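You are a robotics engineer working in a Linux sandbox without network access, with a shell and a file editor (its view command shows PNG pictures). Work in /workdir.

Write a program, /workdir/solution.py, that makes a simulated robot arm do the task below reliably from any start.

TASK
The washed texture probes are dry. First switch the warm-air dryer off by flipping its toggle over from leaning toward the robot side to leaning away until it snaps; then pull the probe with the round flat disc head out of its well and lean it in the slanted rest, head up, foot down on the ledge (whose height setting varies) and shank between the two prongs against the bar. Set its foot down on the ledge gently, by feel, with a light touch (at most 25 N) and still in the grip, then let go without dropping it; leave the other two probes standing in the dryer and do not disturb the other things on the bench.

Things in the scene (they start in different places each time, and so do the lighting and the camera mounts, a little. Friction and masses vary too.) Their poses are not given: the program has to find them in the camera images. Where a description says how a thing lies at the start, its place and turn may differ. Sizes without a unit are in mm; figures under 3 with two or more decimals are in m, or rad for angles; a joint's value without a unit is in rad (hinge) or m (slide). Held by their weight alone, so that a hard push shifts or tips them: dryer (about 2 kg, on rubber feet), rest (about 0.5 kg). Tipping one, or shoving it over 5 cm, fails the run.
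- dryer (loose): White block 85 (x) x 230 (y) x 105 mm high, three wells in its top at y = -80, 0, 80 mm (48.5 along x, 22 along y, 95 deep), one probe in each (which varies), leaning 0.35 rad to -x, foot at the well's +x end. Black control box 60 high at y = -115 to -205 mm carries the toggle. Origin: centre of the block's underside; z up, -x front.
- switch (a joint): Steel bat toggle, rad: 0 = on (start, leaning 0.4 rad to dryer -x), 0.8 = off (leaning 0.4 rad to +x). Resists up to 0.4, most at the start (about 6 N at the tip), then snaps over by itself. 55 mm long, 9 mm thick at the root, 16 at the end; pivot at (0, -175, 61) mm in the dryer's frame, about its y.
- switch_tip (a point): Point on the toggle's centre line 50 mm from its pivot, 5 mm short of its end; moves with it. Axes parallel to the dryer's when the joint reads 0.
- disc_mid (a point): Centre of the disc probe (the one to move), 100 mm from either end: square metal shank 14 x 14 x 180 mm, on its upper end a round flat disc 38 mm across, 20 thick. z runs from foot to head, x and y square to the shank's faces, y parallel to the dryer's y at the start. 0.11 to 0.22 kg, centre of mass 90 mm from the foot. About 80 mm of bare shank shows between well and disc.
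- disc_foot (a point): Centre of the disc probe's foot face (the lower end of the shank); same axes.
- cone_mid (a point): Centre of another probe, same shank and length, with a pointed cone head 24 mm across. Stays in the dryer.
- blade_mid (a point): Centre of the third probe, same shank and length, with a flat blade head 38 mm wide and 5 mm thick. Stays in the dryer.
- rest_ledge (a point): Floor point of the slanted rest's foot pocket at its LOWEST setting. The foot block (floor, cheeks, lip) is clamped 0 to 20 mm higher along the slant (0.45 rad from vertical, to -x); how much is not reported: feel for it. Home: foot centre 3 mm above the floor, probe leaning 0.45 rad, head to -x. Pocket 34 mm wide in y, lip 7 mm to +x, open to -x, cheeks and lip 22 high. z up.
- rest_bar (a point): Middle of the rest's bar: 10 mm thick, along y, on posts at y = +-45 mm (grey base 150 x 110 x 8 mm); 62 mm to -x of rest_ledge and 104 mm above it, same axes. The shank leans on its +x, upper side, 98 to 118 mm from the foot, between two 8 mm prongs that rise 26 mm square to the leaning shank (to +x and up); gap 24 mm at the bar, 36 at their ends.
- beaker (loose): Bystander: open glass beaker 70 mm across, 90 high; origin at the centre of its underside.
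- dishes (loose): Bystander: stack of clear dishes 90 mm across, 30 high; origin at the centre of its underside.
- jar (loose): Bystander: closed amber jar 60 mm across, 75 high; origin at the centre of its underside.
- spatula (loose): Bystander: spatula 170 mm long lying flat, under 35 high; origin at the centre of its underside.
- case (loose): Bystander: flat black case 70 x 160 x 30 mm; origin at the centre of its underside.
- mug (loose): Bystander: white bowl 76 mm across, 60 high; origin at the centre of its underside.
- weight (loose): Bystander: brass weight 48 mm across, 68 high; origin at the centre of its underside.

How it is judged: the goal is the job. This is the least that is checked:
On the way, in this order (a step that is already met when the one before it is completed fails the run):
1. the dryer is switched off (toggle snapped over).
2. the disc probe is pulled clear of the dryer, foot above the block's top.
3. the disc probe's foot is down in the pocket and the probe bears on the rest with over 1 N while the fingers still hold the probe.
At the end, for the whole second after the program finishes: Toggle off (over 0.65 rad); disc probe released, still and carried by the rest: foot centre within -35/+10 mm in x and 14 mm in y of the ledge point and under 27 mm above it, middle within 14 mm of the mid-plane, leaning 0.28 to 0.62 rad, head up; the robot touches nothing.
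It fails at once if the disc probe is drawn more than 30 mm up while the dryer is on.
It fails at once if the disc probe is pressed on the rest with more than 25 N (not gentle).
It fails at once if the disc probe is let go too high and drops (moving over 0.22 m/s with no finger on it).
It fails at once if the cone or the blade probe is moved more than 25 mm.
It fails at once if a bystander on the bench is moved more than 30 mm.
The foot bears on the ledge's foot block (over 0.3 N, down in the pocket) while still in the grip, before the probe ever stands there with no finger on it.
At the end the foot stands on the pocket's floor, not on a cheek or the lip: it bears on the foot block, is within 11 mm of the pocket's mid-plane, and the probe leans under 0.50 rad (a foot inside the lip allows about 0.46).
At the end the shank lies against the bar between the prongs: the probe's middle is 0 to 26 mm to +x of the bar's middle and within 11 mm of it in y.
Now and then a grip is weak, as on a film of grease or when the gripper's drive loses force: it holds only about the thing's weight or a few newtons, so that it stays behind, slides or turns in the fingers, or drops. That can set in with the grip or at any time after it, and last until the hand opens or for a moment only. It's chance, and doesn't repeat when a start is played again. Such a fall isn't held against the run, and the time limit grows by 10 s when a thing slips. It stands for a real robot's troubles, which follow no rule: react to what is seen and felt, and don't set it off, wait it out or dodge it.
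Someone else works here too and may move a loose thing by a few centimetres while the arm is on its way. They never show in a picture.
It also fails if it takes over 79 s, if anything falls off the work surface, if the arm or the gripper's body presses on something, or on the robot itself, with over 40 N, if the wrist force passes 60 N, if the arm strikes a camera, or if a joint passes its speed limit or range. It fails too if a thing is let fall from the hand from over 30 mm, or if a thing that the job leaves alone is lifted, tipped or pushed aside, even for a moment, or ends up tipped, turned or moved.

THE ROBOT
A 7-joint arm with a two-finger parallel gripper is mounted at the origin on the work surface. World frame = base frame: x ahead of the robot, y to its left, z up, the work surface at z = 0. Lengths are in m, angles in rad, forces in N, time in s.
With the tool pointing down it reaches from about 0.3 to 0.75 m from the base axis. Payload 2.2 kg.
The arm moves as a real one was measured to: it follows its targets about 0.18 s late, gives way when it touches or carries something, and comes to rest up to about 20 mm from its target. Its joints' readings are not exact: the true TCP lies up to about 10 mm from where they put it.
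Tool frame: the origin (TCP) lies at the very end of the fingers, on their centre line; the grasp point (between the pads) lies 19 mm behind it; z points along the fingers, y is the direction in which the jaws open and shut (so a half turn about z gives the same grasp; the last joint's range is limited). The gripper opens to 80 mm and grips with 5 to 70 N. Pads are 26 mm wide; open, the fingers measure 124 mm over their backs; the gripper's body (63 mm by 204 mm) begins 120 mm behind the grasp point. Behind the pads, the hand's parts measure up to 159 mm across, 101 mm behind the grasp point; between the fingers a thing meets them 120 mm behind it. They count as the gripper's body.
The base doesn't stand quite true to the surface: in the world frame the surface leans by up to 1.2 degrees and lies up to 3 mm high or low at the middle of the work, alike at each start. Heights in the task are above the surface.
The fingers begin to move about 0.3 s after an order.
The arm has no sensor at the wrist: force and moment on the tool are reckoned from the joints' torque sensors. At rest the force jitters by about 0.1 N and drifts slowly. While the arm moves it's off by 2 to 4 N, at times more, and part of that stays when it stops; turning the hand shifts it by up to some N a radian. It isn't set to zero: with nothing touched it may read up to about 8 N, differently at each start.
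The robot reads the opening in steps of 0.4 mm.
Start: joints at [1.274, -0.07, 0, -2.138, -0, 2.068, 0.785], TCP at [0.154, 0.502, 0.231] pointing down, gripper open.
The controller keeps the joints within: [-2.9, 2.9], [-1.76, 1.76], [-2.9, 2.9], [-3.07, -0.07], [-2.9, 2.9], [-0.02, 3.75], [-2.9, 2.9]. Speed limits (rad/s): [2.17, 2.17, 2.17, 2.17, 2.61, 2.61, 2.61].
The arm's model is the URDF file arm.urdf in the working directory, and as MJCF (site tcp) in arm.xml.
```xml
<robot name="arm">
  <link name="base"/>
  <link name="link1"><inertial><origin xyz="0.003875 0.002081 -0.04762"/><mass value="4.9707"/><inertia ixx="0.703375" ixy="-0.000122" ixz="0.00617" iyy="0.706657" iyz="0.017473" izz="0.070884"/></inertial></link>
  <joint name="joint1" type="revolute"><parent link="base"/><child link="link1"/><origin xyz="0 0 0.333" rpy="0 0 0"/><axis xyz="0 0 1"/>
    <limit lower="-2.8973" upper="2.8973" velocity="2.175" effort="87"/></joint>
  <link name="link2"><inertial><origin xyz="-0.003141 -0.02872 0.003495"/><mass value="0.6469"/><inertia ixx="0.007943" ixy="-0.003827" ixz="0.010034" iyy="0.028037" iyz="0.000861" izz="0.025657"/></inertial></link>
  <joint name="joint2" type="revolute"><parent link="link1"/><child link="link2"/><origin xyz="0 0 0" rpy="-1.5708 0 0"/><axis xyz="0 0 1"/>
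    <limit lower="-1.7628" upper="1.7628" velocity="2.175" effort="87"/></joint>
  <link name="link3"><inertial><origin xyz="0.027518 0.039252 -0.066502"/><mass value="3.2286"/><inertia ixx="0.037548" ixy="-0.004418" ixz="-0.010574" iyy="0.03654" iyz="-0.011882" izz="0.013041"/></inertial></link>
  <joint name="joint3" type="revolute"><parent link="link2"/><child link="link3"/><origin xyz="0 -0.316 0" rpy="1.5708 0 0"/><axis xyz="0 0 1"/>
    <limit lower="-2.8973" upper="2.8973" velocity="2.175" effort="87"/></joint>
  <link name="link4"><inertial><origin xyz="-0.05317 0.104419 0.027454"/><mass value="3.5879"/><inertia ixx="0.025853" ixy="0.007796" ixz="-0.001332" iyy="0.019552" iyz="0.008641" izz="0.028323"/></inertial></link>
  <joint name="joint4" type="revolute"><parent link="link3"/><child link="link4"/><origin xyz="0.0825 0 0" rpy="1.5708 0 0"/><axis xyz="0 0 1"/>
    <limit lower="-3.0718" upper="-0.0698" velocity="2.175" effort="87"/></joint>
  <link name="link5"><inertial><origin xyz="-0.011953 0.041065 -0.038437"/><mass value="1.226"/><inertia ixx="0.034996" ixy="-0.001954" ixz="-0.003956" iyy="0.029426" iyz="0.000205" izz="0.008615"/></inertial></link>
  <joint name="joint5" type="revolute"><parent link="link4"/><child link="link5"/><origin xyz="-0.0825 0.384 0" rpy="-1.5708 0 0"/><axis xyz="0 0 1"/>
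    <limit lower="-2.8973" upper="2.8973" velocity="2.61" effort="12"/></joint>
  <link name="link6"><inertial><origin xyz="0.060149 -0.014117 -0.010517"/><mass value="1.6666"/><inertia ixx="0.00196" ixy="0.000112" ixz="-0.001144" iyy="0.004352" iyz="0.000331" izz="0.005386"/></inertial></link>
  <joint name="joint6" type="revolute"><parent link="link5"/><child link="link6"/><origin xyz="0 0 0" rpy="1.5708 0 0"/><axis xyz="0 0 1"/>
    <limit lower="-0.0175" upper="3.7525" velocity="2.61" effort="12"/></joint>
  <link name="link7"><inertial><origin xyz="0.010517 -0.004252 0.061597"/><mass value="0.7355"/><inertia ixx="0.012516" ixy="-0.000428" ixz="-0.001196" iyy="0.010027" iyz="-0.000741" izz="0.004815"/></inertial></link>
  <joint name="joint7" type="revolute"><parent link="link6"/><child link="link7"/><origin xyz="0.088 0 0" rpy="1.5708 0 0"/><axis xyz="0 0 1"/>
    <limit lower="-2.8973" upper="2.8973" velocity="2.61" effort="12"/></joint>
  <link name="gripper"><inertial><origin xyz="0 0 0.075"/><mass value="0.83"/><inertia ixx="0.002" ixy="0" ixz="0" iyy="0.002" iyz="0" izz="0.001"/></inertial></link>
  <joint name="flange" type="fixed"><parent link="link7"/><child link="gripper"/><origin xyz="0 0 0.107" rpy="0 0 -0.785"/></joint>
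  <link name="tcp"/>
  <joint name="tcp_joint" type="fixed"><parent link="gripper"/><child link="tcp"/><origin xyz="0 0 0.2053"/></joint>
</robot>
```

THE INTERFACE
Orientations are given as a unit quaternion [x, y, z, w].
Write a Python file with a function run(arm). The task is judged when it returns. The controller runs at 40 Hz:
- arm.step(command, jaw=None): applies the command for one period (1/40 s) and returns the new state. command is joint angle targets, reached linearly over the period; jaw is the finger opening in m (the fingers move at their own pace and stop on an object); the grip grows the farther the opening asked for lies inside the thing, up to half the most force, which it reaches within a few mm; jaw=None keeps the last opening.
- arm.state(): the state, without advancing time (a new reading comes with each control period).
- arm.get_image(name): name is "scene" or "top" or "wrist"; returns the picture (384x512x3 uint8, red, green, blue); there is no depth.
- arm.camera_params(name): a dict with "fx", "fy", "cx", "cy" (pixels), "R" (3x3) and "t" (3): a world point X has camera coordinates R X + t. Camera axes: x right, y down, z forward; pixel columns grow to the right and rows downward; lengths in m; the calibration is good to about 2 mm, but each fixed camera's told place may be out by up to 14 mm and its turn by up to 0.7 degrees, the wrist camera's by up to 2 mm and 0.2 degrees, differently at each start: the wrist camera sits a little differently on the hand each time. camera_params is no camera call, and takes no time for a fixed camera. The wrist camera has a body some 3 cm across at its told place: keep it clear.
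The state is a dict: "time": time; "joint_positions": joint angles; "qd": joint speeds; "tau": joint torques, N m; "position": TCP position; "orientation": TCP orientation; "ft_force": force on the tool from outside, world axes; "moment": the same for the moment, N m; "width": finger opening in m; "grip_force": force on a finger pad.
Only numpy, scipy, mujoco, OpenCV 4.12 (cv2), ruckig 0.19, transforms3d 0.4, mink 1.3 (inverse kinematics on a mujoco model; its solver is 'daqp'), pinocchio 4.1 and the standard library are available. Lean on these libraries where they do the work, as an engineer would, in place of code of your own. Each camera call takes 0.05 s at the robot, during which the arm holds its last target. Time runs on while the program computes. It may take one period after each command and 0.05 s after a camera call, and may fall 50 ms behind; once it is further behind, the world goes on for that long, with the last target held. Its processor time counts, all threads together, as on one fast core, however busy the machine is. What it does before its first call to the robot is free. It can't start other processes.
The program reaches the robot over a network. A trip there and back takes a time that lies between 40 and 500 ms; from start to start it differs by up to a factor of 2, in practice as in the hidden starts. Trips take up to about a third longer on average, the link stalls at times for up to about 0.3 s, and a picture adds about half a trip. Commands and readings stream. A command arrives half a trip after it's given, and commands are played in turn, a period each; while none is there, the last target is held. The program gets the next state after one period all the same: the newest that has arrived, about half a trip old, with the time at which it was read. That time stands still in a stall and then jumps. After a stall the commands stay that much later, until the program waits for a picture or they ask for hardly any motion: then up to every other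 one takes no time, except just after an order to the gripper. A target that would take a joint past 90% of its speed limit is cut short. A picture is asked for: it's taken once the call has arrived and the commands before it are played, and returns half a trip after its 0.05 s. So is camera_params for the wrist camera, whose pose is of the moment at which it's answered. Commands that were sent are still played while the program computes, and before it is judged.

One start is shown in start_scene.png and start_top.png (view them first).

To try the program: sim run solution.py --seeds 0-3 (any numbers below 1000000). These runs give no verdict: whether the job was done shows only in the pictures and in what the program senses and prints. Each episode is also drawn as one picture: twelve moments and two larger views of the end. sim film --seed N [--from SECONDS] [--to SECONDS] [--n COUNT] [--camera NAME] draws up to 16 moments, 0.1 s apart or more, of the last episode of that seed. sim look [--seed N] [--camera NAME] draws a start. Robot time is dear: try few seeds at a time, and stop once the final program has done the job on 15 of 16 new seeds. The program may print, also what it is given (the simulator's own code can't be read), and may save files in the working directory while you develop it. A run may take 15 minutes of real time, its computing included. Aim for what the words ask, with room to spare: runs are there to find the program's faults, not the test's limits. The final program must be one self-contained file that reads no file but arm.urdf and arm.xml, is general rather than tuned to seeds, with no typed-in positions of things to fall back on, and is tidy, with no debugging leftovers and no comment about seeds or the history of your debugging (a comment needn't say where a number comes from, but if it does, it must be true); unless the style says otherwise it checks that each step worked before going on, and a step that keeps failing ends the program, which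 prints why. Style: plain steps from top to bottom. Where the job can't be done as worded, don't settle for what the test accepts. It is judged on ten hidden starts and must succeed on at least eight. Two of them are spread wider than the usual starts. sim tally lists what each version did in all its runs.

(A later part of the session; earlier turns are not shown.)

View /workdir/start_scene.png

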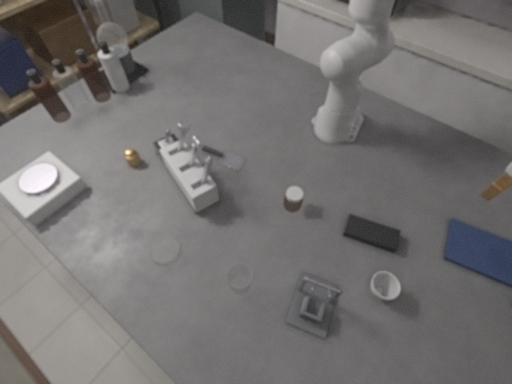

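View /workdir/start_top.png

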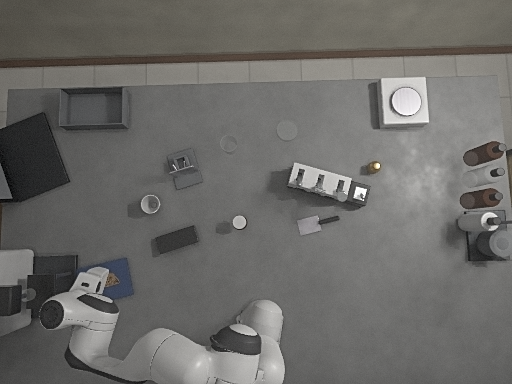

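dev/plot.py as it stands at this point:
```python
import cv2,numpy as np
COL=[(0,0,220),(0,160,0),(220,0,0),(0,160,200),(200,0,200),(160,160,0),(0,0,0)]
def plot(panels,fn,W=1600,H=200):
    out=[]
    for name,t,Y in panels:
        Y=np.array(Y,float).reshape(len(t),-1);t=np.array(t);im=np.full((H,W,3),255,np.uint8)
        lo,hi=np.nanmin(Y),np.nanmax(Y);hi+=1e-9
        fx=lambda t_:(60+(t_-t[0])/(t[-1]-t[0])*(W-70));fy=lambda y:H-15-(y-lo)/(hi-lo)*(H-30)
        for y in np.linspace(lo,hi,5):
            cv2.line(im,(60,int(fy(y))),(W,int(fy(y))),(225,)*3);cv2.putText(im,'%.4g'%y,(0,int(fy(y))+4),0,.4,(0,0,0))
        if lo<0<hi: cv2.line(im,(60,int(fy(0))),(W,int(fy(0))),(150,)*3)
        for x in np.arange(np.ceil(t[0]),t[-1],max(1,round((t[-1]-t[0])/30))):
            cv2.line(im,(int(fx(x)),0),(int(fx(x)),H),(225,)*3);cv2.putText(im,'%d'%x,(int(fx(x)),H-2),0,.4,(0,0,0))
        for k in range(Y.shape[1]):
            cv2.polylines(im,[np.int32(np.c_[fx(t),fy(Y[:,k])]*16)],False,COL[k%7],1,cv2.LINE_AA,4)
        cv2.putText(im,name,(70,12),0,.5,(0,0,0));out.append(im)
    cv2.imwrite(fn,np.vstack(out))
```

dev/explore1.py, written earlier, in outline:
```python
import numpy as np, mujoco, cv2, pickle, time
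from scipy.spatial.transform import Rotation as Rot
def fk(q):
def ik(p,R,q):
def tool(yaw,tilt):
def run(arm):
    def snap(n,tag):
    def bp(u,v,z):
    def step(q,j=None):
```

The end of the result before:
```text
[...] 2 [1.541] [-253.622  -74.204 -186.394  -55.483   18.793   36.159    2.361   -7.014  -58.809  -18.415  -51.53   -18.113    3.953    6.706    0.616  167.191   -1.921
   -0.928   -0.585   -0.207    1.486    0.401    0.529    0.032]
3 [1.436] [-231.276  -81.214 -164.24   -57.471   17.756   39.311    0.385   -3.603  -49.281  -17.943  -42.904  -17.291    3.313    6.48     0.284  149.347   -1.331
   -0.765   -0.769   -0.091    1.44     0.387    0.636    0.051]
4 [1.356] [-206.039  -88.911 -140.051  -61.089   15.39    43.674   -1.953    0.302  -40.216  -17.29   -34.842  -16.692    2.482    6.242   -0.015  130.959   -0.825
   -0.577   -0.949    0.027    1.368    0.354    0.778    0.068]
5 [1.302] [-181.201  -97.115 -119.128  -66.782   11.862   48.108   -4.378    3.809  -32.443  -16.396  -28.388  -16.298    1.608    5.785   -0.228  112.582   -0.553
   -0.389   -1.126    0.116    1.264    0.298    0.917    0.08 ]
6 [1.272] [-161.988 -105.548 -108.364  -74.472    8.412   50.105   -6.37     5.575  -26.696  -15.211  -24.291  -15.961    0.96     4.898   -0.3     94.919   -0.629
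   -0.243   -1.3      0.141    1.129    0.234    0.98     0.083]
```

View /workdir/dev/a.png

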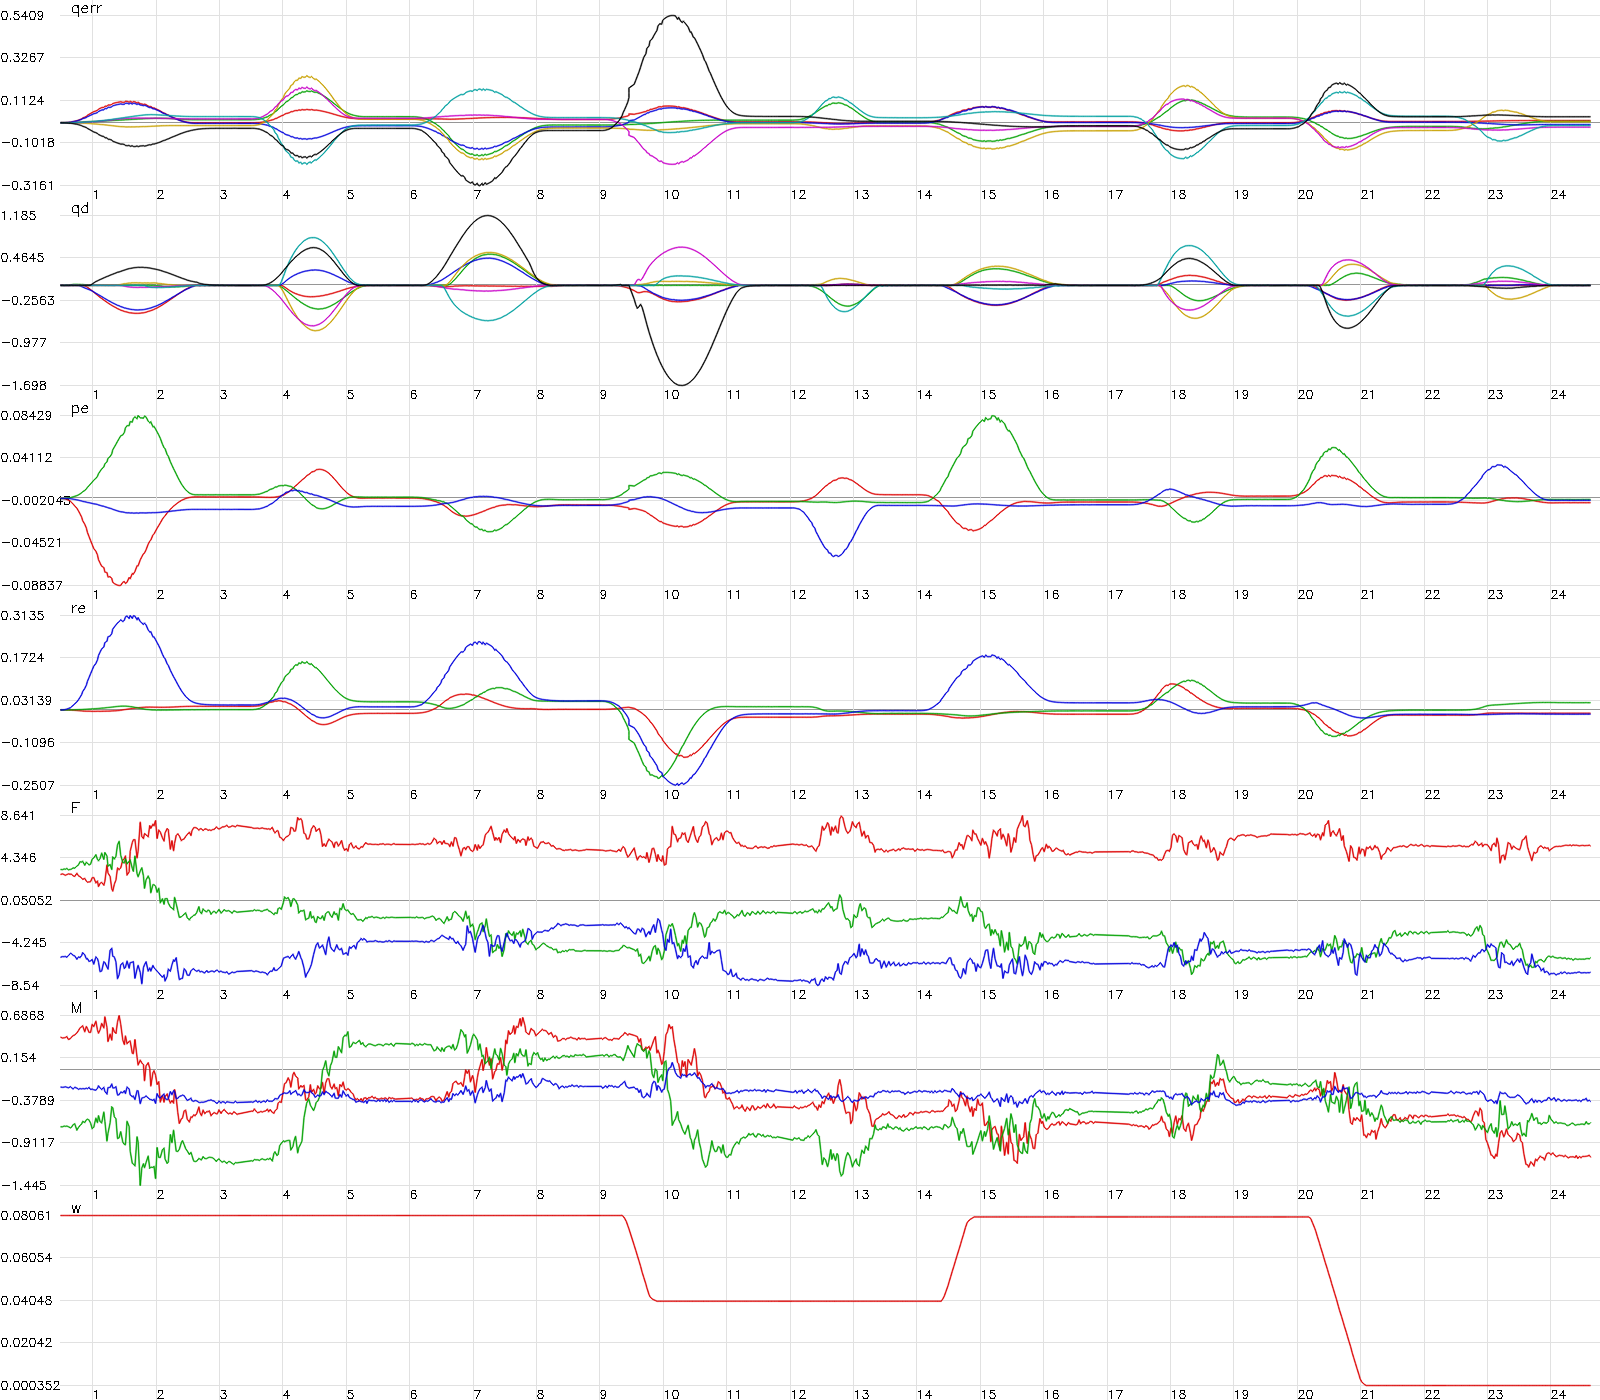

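```bash
cd /workdir; cat > dev/v3.py <<'EOF'
import sys;sys.path.insert(0,'dev')
from plot import *;from explore1 import *
np.set_printoptions(precision=3,suppress=True,linewidth=160)
log,pics=pickle.load(open('dev/e1.pkl','rb'))
t=np.array([s['time'] for q,s in log]);qc=np.array([q for q,s in log]);q=np.array([s['joint_positions'] for _,s in log]);qd=np.array([s['qd'] for _,s in log]);tau=np.array([s['tau'] for _,s in log])
M.opt.gravity[:]=0
from scipy.ndimage import gaussian_filter1d as g
qdd=np.gradient(g(qd,1.5,axis=0),axis=0)*40
Kq=np.array([40,30,50,25,35,25,10.]);Dq=np.array([4,6,5,5,3,2,1.])
for off in [0,.1,.2053]:
  for d in [2,3,4]:
    A=[];B=[];OK=[]
    for i in range(10,len(t)):
        e=qc[i-d]-q[i];p,R=fk(q[i]);J=np.zeros((6,7));mujoco.mj_jac(M,D,J[:3],J[3:],D.xpos[-1]+off*R[:,2],M.nbody-1)
        D.qvel[:]=qd[i];D.qacc[:]=qdd[i];mujoco.mj_inverse(M,D)
        ok=(np.abs(qd[i])>0.02)&(abs(t[i]-9.5)>.4)
        row=np.c_[J[:3].T@J[:3]@e,J[3:].T@J[3:]@e,-J[:3].T@J[:3]@qd[i],-J[3:].T@J[3:]@qd[i],-np.diag(np.sign(qd[i])),-np.diag(qd[i]),np.eye(7)]
        A.append(row);B.append(D.qfrc_inverse-Kq*e+Dq*qd[i]);OK.append(ok)
    A=np.array(A);B=np.array(B);OK=np.array(OK)
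    x,res,*_=np.linalg.lstsq(A[OK],B[OK],rcond=None);print(off,d,np.sqrt(res/OK.sum()),x)
EOF
python3 dev/v3.py
```

```text
0 2 [0.317] [137.565   5.323  17.644   0.798   0.456   0.901   0.681   0.715   0.646   0.546   0.301   5.56    1.092   6.415   1.652   3.98    2.476   1.417   0.388
   0.711   0.17   -0.54   -0.137   0.115   0.018]
0 3 [0.283] [177.846  10.075  21.017   1.503   0.49    0.942   0.673   0.71    0.684   0.591   0.355   4.494   0.692   5.134   1.211   3.041   1.876   1.277   0.424
   0.888   0.223  -0.693  -0.176   0.071   0.036]
0 4 [0.275] [227.007  15.84   23.739   2.135   0.529   0.994   0.668   0.716   0.732   0.649   0.423   3.366   0.327   3.784   0.745   2.048   1.246   1.148   0.457
   1.105   0.275  -0.877  -0.219   0.014   0.06 ]
0.1 2 [0.295] [150.293   3.526  20.246   0.576   0.448   0.89    0.617   0.689   0.683   0.548   0.273   4.936   0.512   6.139   2.02    3.71    2.131   1.327   0.383
   0.757   0.118  -0.628  -0.049   0.086   0.031]
0.1 3 [0.258] [193.341   7.561  23.817   1.211   0.479   0.923   0.601   0.681   0.732   0.594   0.319   3.82   -0.006   4.83    1.679   2.727   1.45    1.169   0.402
   0.943   0.155  -0.801  -0.079   0.035   0.049]
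0.1 4 [0.247] [245.932  12.351  26.694   1.769   0.515   0.966   0.587   0.684   0.791   0.65    0.374   2.647  -0.515   3.45    1.336   1.681   0.725   1.017   0.414
   1.17    0.186  -1.008  -0.111  -0.029   0.071]
0.2053 2 [0.306] [149.601   0.952  21.418   0.183   0.451   0.848   0.543   0.606   0.759   0.584   0.237   3.834   0.089   5.567   2.232   3.582   1.932   1.233   0.355
   0.779   0.006  -0.704   0.004   0.057   0.043]
0.2053 3 [0.281] [187.318   3.774  24.172   0.678   0.474   0.864   0.52    0.584   0.82    0.634   0.268   2.718  -0.515   4.262   1.948   2.585   1.2     1.049   0.352
   0.946   0.017  -0.872  -0.021   0.005   0.059]
0.2053 4 [0.284] [229.925   6.751  25.845   1.061   0.498   0.881   0.5     0.572   0.887   0.689   0.303   1.571  -1.129   2.901   1.655   1.545   0.43    0.862   0.335
   1.134   0.018  -1.058  -0.046  -0.056   0.077]
```

```bash
cd /workdir; cat > dev/v4.py <<'EOF'
import pickle,cv2,numpy as np
log,pics=pickle.load(open('dev/e1.pkl','rb'))
W=[p for p in pics if p[1]=='wrist']
def crop(k,x,y,w=140,f=6):
    im=W[k][2][y:y+w,x:x+w,::-1].astype(float); im=np.clip((im-50)*1.7,0,255).astype(np.uint8)
    return cv2.resize(im,None,fx=f,fy=f,interpolation=cv2.INTER_CUBIC)
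cv2.imwrite('dev/a.png',np.vstack([np.hstack([crop(1,210,60),crop(2,200,95)]),np.hstack([crop(3,185,60),crop(4,205,88)])]))
EOF
python3 dev/v4.py; mkdir -p dev/top; for s in $(seq 0 35); do f=$(sim look --seed $s --camera top | cut -d' ' -f2); mv $f dev/top/$s.png; done; python3 -c "
import cv2,numpy as np
I=[cv2.imread(f'dev/top/{i}.png')[80:260,100:420] for i in range(36)]
cv2.imwrite('dev/b.png',np.vstack([np.hstack(I[i:i+6]) for i in range(0,36,6)]))"; sim tally
```

View /workdir/dev/a.png

View /workdir/dev/b.png

```text
version 1, dev/explore1.py: 1 runs, on seeds 0; peak wrist force 1 N, highest fall 0 mm, largest shift of a thing to be left alone 0 mm
The program as it stands hasn't run.
```

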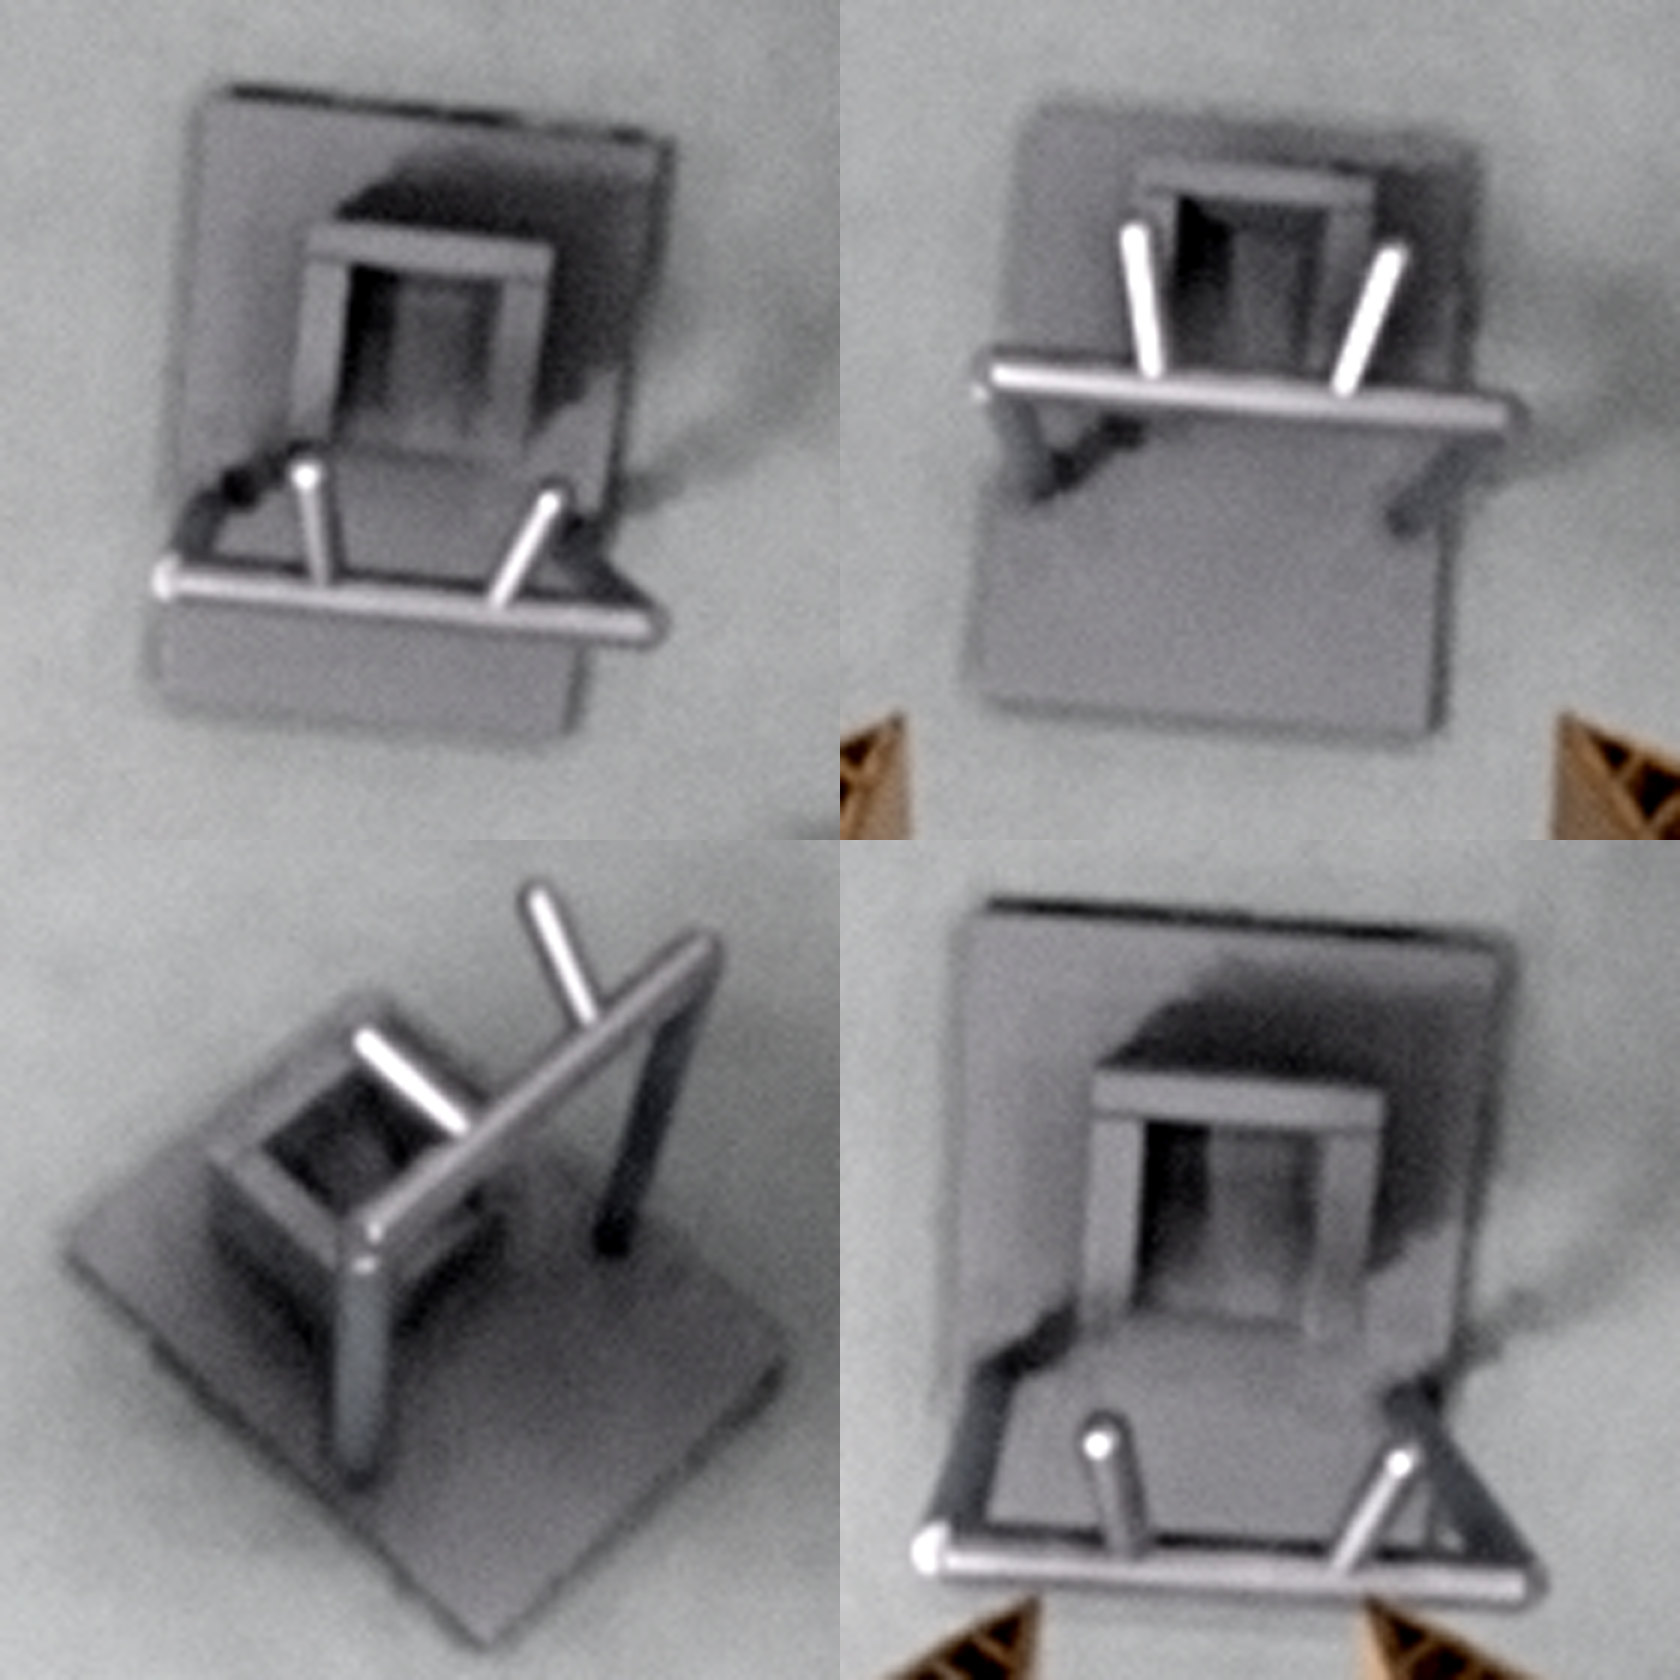

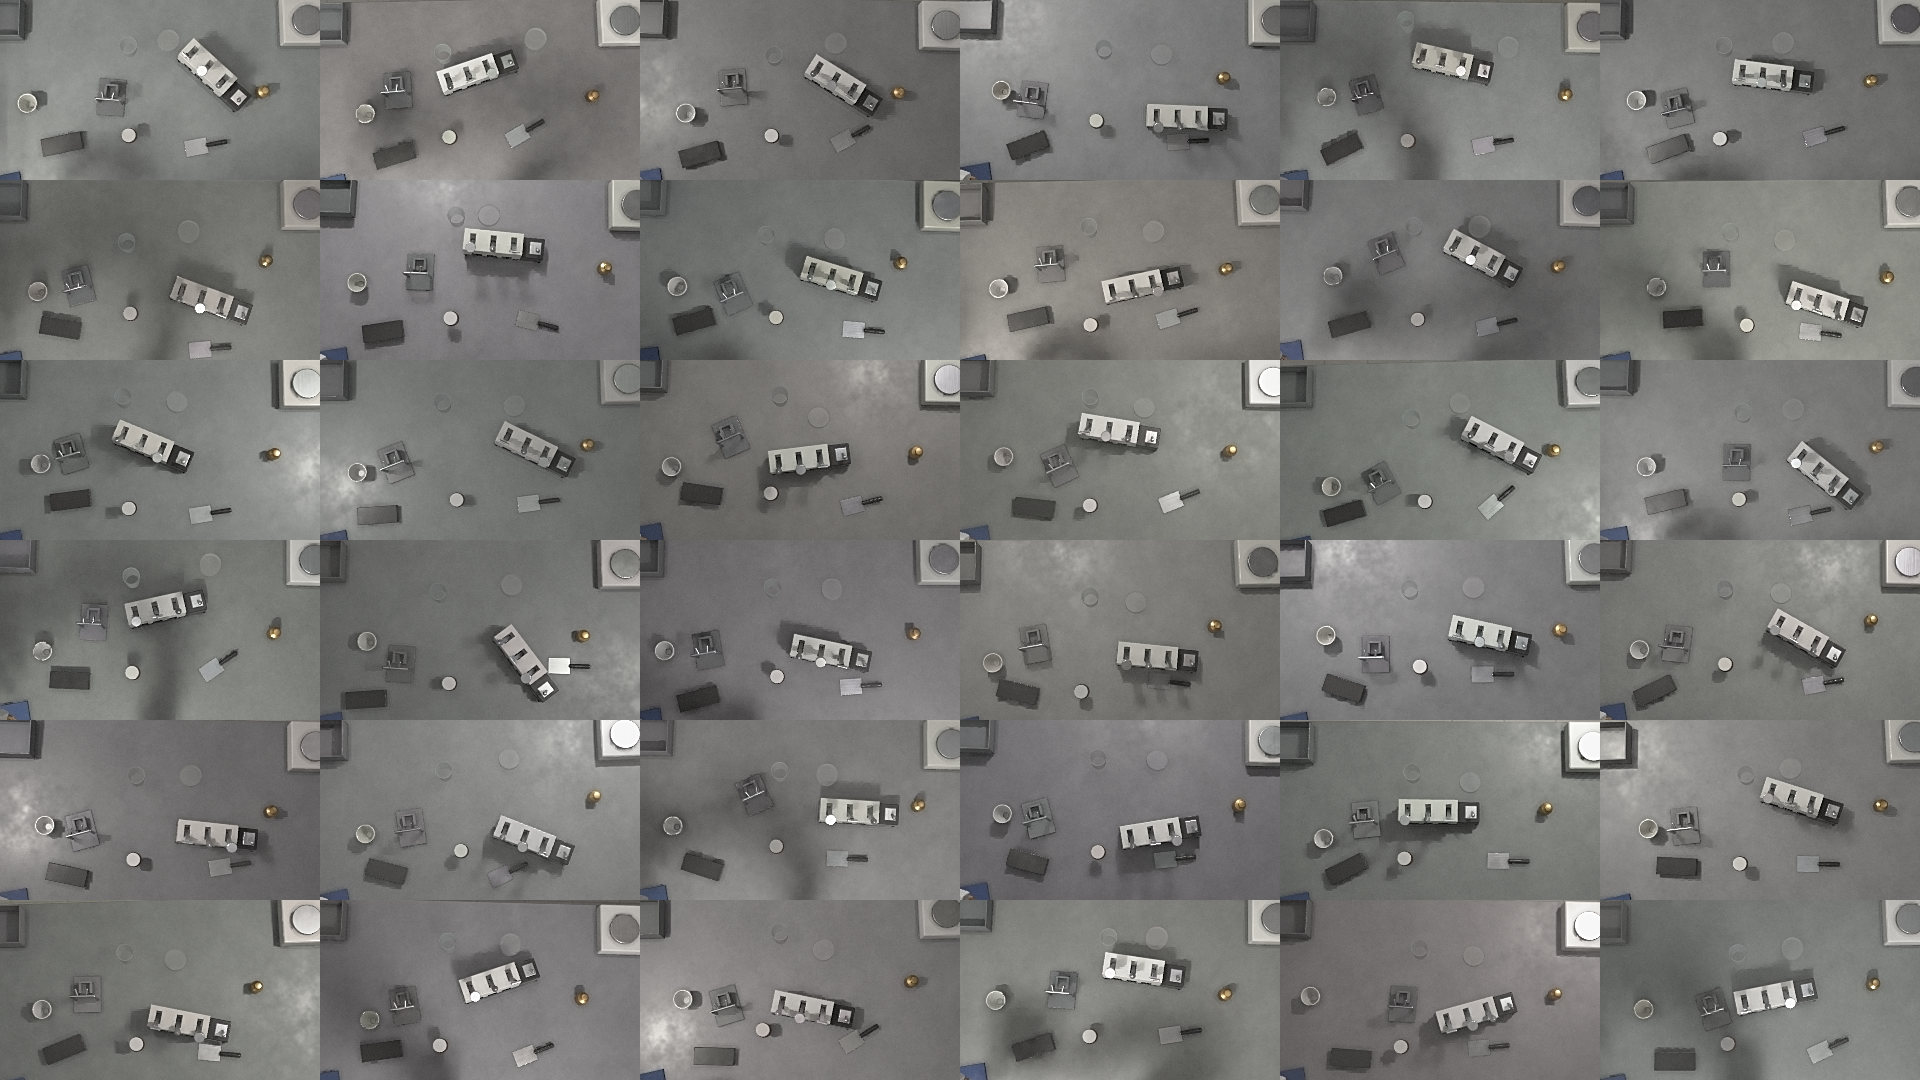

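```bash
cd /workdir; cat > dev/v5.py <<'EOF'
import pickle,cv2,numpy as np
np.set_printoptions(precision=1,suppress=True,linewidth=160)
log,pics=pickle.load(open('dev/e1.pkl','rb'))
W=[p for p in pics if p[1]=='wrist']
O={1:(210,60,0,0),2:(200,95,840,0),3:(185,60,0,840),4:(205,88,840,840)}
def tri(obs,raw=False):
    A=np.zeros((3,3));b=np.zeros(3);L=[]
    for k,(u,v) in obs.items():
        if not raw: x,y,a,bb=O[k];u=x+(u-a+.5)/6-.5;v=y+(v-bb+.5)/6-.5
        else: u=(u%1024+.5)/2-.5;v=(v%768+.5)/2-.5
        c=W[k][3];o=-c['R'].T@c['t'];d=c['R'].T@[(u-c['cx'])/c['fx'],(v-c['cy'])/c['fy'],1];d/=np.linalg.norm(d)
        P=np.eye(3)-np.outer(d,d);A+=P;b+=P@o;L.append((P,o))
    X=np.linalg.solve(A,b);return X*1000,[round(1000*np.linalg.norm(P@(X-o)),1) for P,o in L]
F={'barL':{1:(175,578),2:(1000,372),3:(365,1238),4:(940,1550)},'barR':{1:(645,622),2:(1508,415),3:(700,950),4:(1525,1582)},
'prL':{1:(306,470),2:(1133,238),3:(365,1040),4:(1102,1440),},'prR':{1:(553,495),2:(1395,255),3:(537,897),4:(1405,1455)},
'b++':{1:(197,92),2:(1030,103),3:(65,1245),4:(955,908)},'b+-':{1:(675,140),2:(1480,140),3:(365,995),4:(1515,948)},
'b-+':{1:(145,708),2:(970,700),3:(485,1645)},'b--':{1:(570,742),2:(1440,735),3:(785,1350)},
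'lip+':{1:(310,224),2:(1140,160),3:(208,1150),4:(1095,1068)},'lip-':{1:(552,245),2:(1375,177),4:(1385,1090)},
'in+':{1:(348,263),2:(1175,195),3:(262,1148),4:(1143,1120)},'in-':{1:(505,277),2:(1328,207),3:(350,1078),4:(1328,1132)},
'ch+':{1:(290,432),4:(1083,1305)},'postL':{3:(355,1470),1:(235,490),2:(1040,485)},'postR':{3:(612,1243),2:(1405,520),4:(1410,1400)}}
X={k:tri(v) for k,v in F.items()}
c=(X['barL'][0]+X['barR'][0])/2;y=X['barL'][0]-X['barR'][0];a=np.arctan2(y[1],y[0])-np.pi/2
R=np.array([[np.cos(a),np.sin(a),0],[-np.sin(a),np.cos(a),0],[0,0,1]]);print(c,a)
for k,(x,r) in X.items(): print(k,R@(x-c*[1,1,0]),r)
F={'t++':{5:(303,175),6:(1396,245),7:(70,986)},'t+-':{5:(650,193),6:(1744,256),7:(455,990),8:(1436,960)},'t-+':{5:(309,308),6:(1391,381)},'t--':{5:(639,320),7:(457,1127),8:(1445,1159)},
'w++':{5:(577,219),6:(1672,281),7:(377,1021),8:(1323,1005)},'w+-':{5:(612,221),6:(1707,282),7:(415,1022),8:(1378,1006)},'w--':{5:(607,292),7:(418,1098),8:(1387,1120)},
'bx+-':{5:(749,204),6:(1834,277),7:(587,994),8:(1629,968)},'bx--':{5:(733,313),6:(1834,387),7:(583,1109),8:(1621,1128)},
'p++':{5:(673,223),6:(1761,295),7:(506,1017),8:(1515,1001)},'p+-':{5:(735,226),6:(1822,297),7:(571,1018),8:(1607,1001)},'p-+':{5:(668,292),6:(1761,364),7:(506,1090),8:(1517,1102)},
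'tog':{5:(722,290),6:(1830,349),7:(548,1090),8:(1577,1105)},'cone':{5:(608,359),6:(1745,392),7:(364,1187),8:(1272,1290)},'disc':{5:(461,352),6:(1580,386),7:(197,1186)},'blade':{5:(312,347),6:(1412,382)}}
X={k:tri(v,True) for k,v in F.items()}
y=X['t++'][0]-X['t+-'][0];a=np.arctan2(y[1],y[0])-np.pi/2;c=(X['t++'][0]+X['t--'][0])/2
R=np.array([[np.cos(a),np.sin(a),0],[-np.sin(a),np.cos(a),0],[0,0,1]]);print(c,a)
for k,(x,r) in X.items(): print(k,R@(x-c)+[0,0,105],r)
EOF
python3 dev/v5.py
```

```text
[532.7 160.7 119.6] -0.0740101464043954
barL [ -0.   45.7 119.7] [np.float64(4.6), np.float64(3.7), np.float64(5.7), np.float64(2.4)]
barR [ -0.  -45.7 119.5] [np.float64(4.2), np.float64(4.1), np.float64(5.7), np.float64(3.6)]
prL [ 23.   22.6 131.9] [np.float64(4.5), np.float64(5.0), np.float64(5.6), np.float64(3.5)]
prR [ 23.2 -22.3 132.4] [np.float64(4.6), np.float64(4.3), np.float64(5.4), np.float64(3.1)]
b++ [99.8 57.  12.1] [np.float64(5.8), np.float64(5.3), np.float64(5.6), np.float64(3.4)]
b+- [100.7 -57.3   9.7] [np.float64(7.4), np.float64(4.3), np.float64(9.7), np.float64(5.5)]
b-+ [-50.9  58.9  12.5] [np.float64(5.5), np.float64(4.5), np.float64(6.1)]
b-- [-49.8 -55.2   5.8] [np.float64(6.4), np.float64(4.0), np.float64(6.7)]
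lip+ [71.1 26.7 51.6] [np.float64(5.4), np.float64(4.9), np.float64(6.6), np.float64(3.1)]
lip- [ 69.6 -28.5  51.9] [np.float64(4.0), np.float64(5.8), np.float64(1.9)]
in+ [62.9 17.6 52.3] [np.float64(5.4), np.float64(5.1), np.float64(6.3), np.float64(3.7)]
in- [ 64.  -16.5  47.6] [np.float64(6.9), np.float64(4.0), np.float64(9.7), np.float64(5.6)]
ch+ [25.2 22.8 51.4] [np.float64(1.1), np.float64(1.1)]
postL [ 6.4 44.8 -0.8] [np.float64(6.7), np.float64(9.9), np.float64(7.8)]
postR [  1.7 -43.1  11.9] [np.float64(5.8), np.float64(4.5), np.float64(6.7)]
[ 654.3 -229.3  106.1] -0.7734449810117813
t++ [ 41.5 118.9  94.4] [np.float64(3.5), np.float64(3.8), np.float64(2.4)]
t+- [  41.5 -116.6  102.9] [np.float64(2.9), np.float64(3.9), np.float64(2.8), np.float64(3.3)]
t-+ [-50.  125.   73.1] [np.float64(1.7), np.float64(1.7)]
t-- [ -41.5 -118.9  115.6] [np.float64(0.9), np.float64(1.8), np.float64(1.3)]
w++ [ 22.5 -68.9 102.5] [np.float64(3.0), np.float64(4.1), np.float64(2.4), np.float64(2.5)]
w+- [ 22.5 -92.2 104.2] [np.float64(3.2), np.float64(4.3), np.float64(2.7), np.float64(2.6)]
w-- [-24.  -95.2 115.4] [np.float64(1.3), np.float64(1.6), np.float64(1.5)]
bx+- [  42.  -203.8   57.2] [np.float64(2.8), np.float64(4.2), np.float64(2.9), np.float64(3.2)]
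bx-- [ -40.3 -205.5   55.8] [np.float64(2.8), np.float64(3.3), np.float64(2.3), np.float64(2.9)]
p++ [  25.4 -147.7   58.9] [np.float64(2.6), np.float64(4.3), np.float64(2.9), np.float64(3.1)]
p+- [  25.7 -193.2   61.4] [np.float64(3.5), np.float64(4.4), np.float64(2.6), np.float64(2.8)]
p-+ [ -26.  -149.1   60. ] [np.float64(3.7), np.float64(4.4), np.float64(2.1), np.float64(2.5)]
tog [ -18.8 -175.7  102.6] [np.float64(2.0), np.float64(3.6), np.float64(2.4), np.float64(2.1)]
cone [-53.3 -81.3 196.9] [np.float64(2.5), np.float64(3.2), np.float64(1.8), np.float64(2.2)]
disc [-54.   -0.5 192.1] [np.float64(2.3), np.float64(2.6), np.float64(1.8)]
blade [-55.3  84.1 184.7] [np.float64(2.4), np.float64(2.4)]
```

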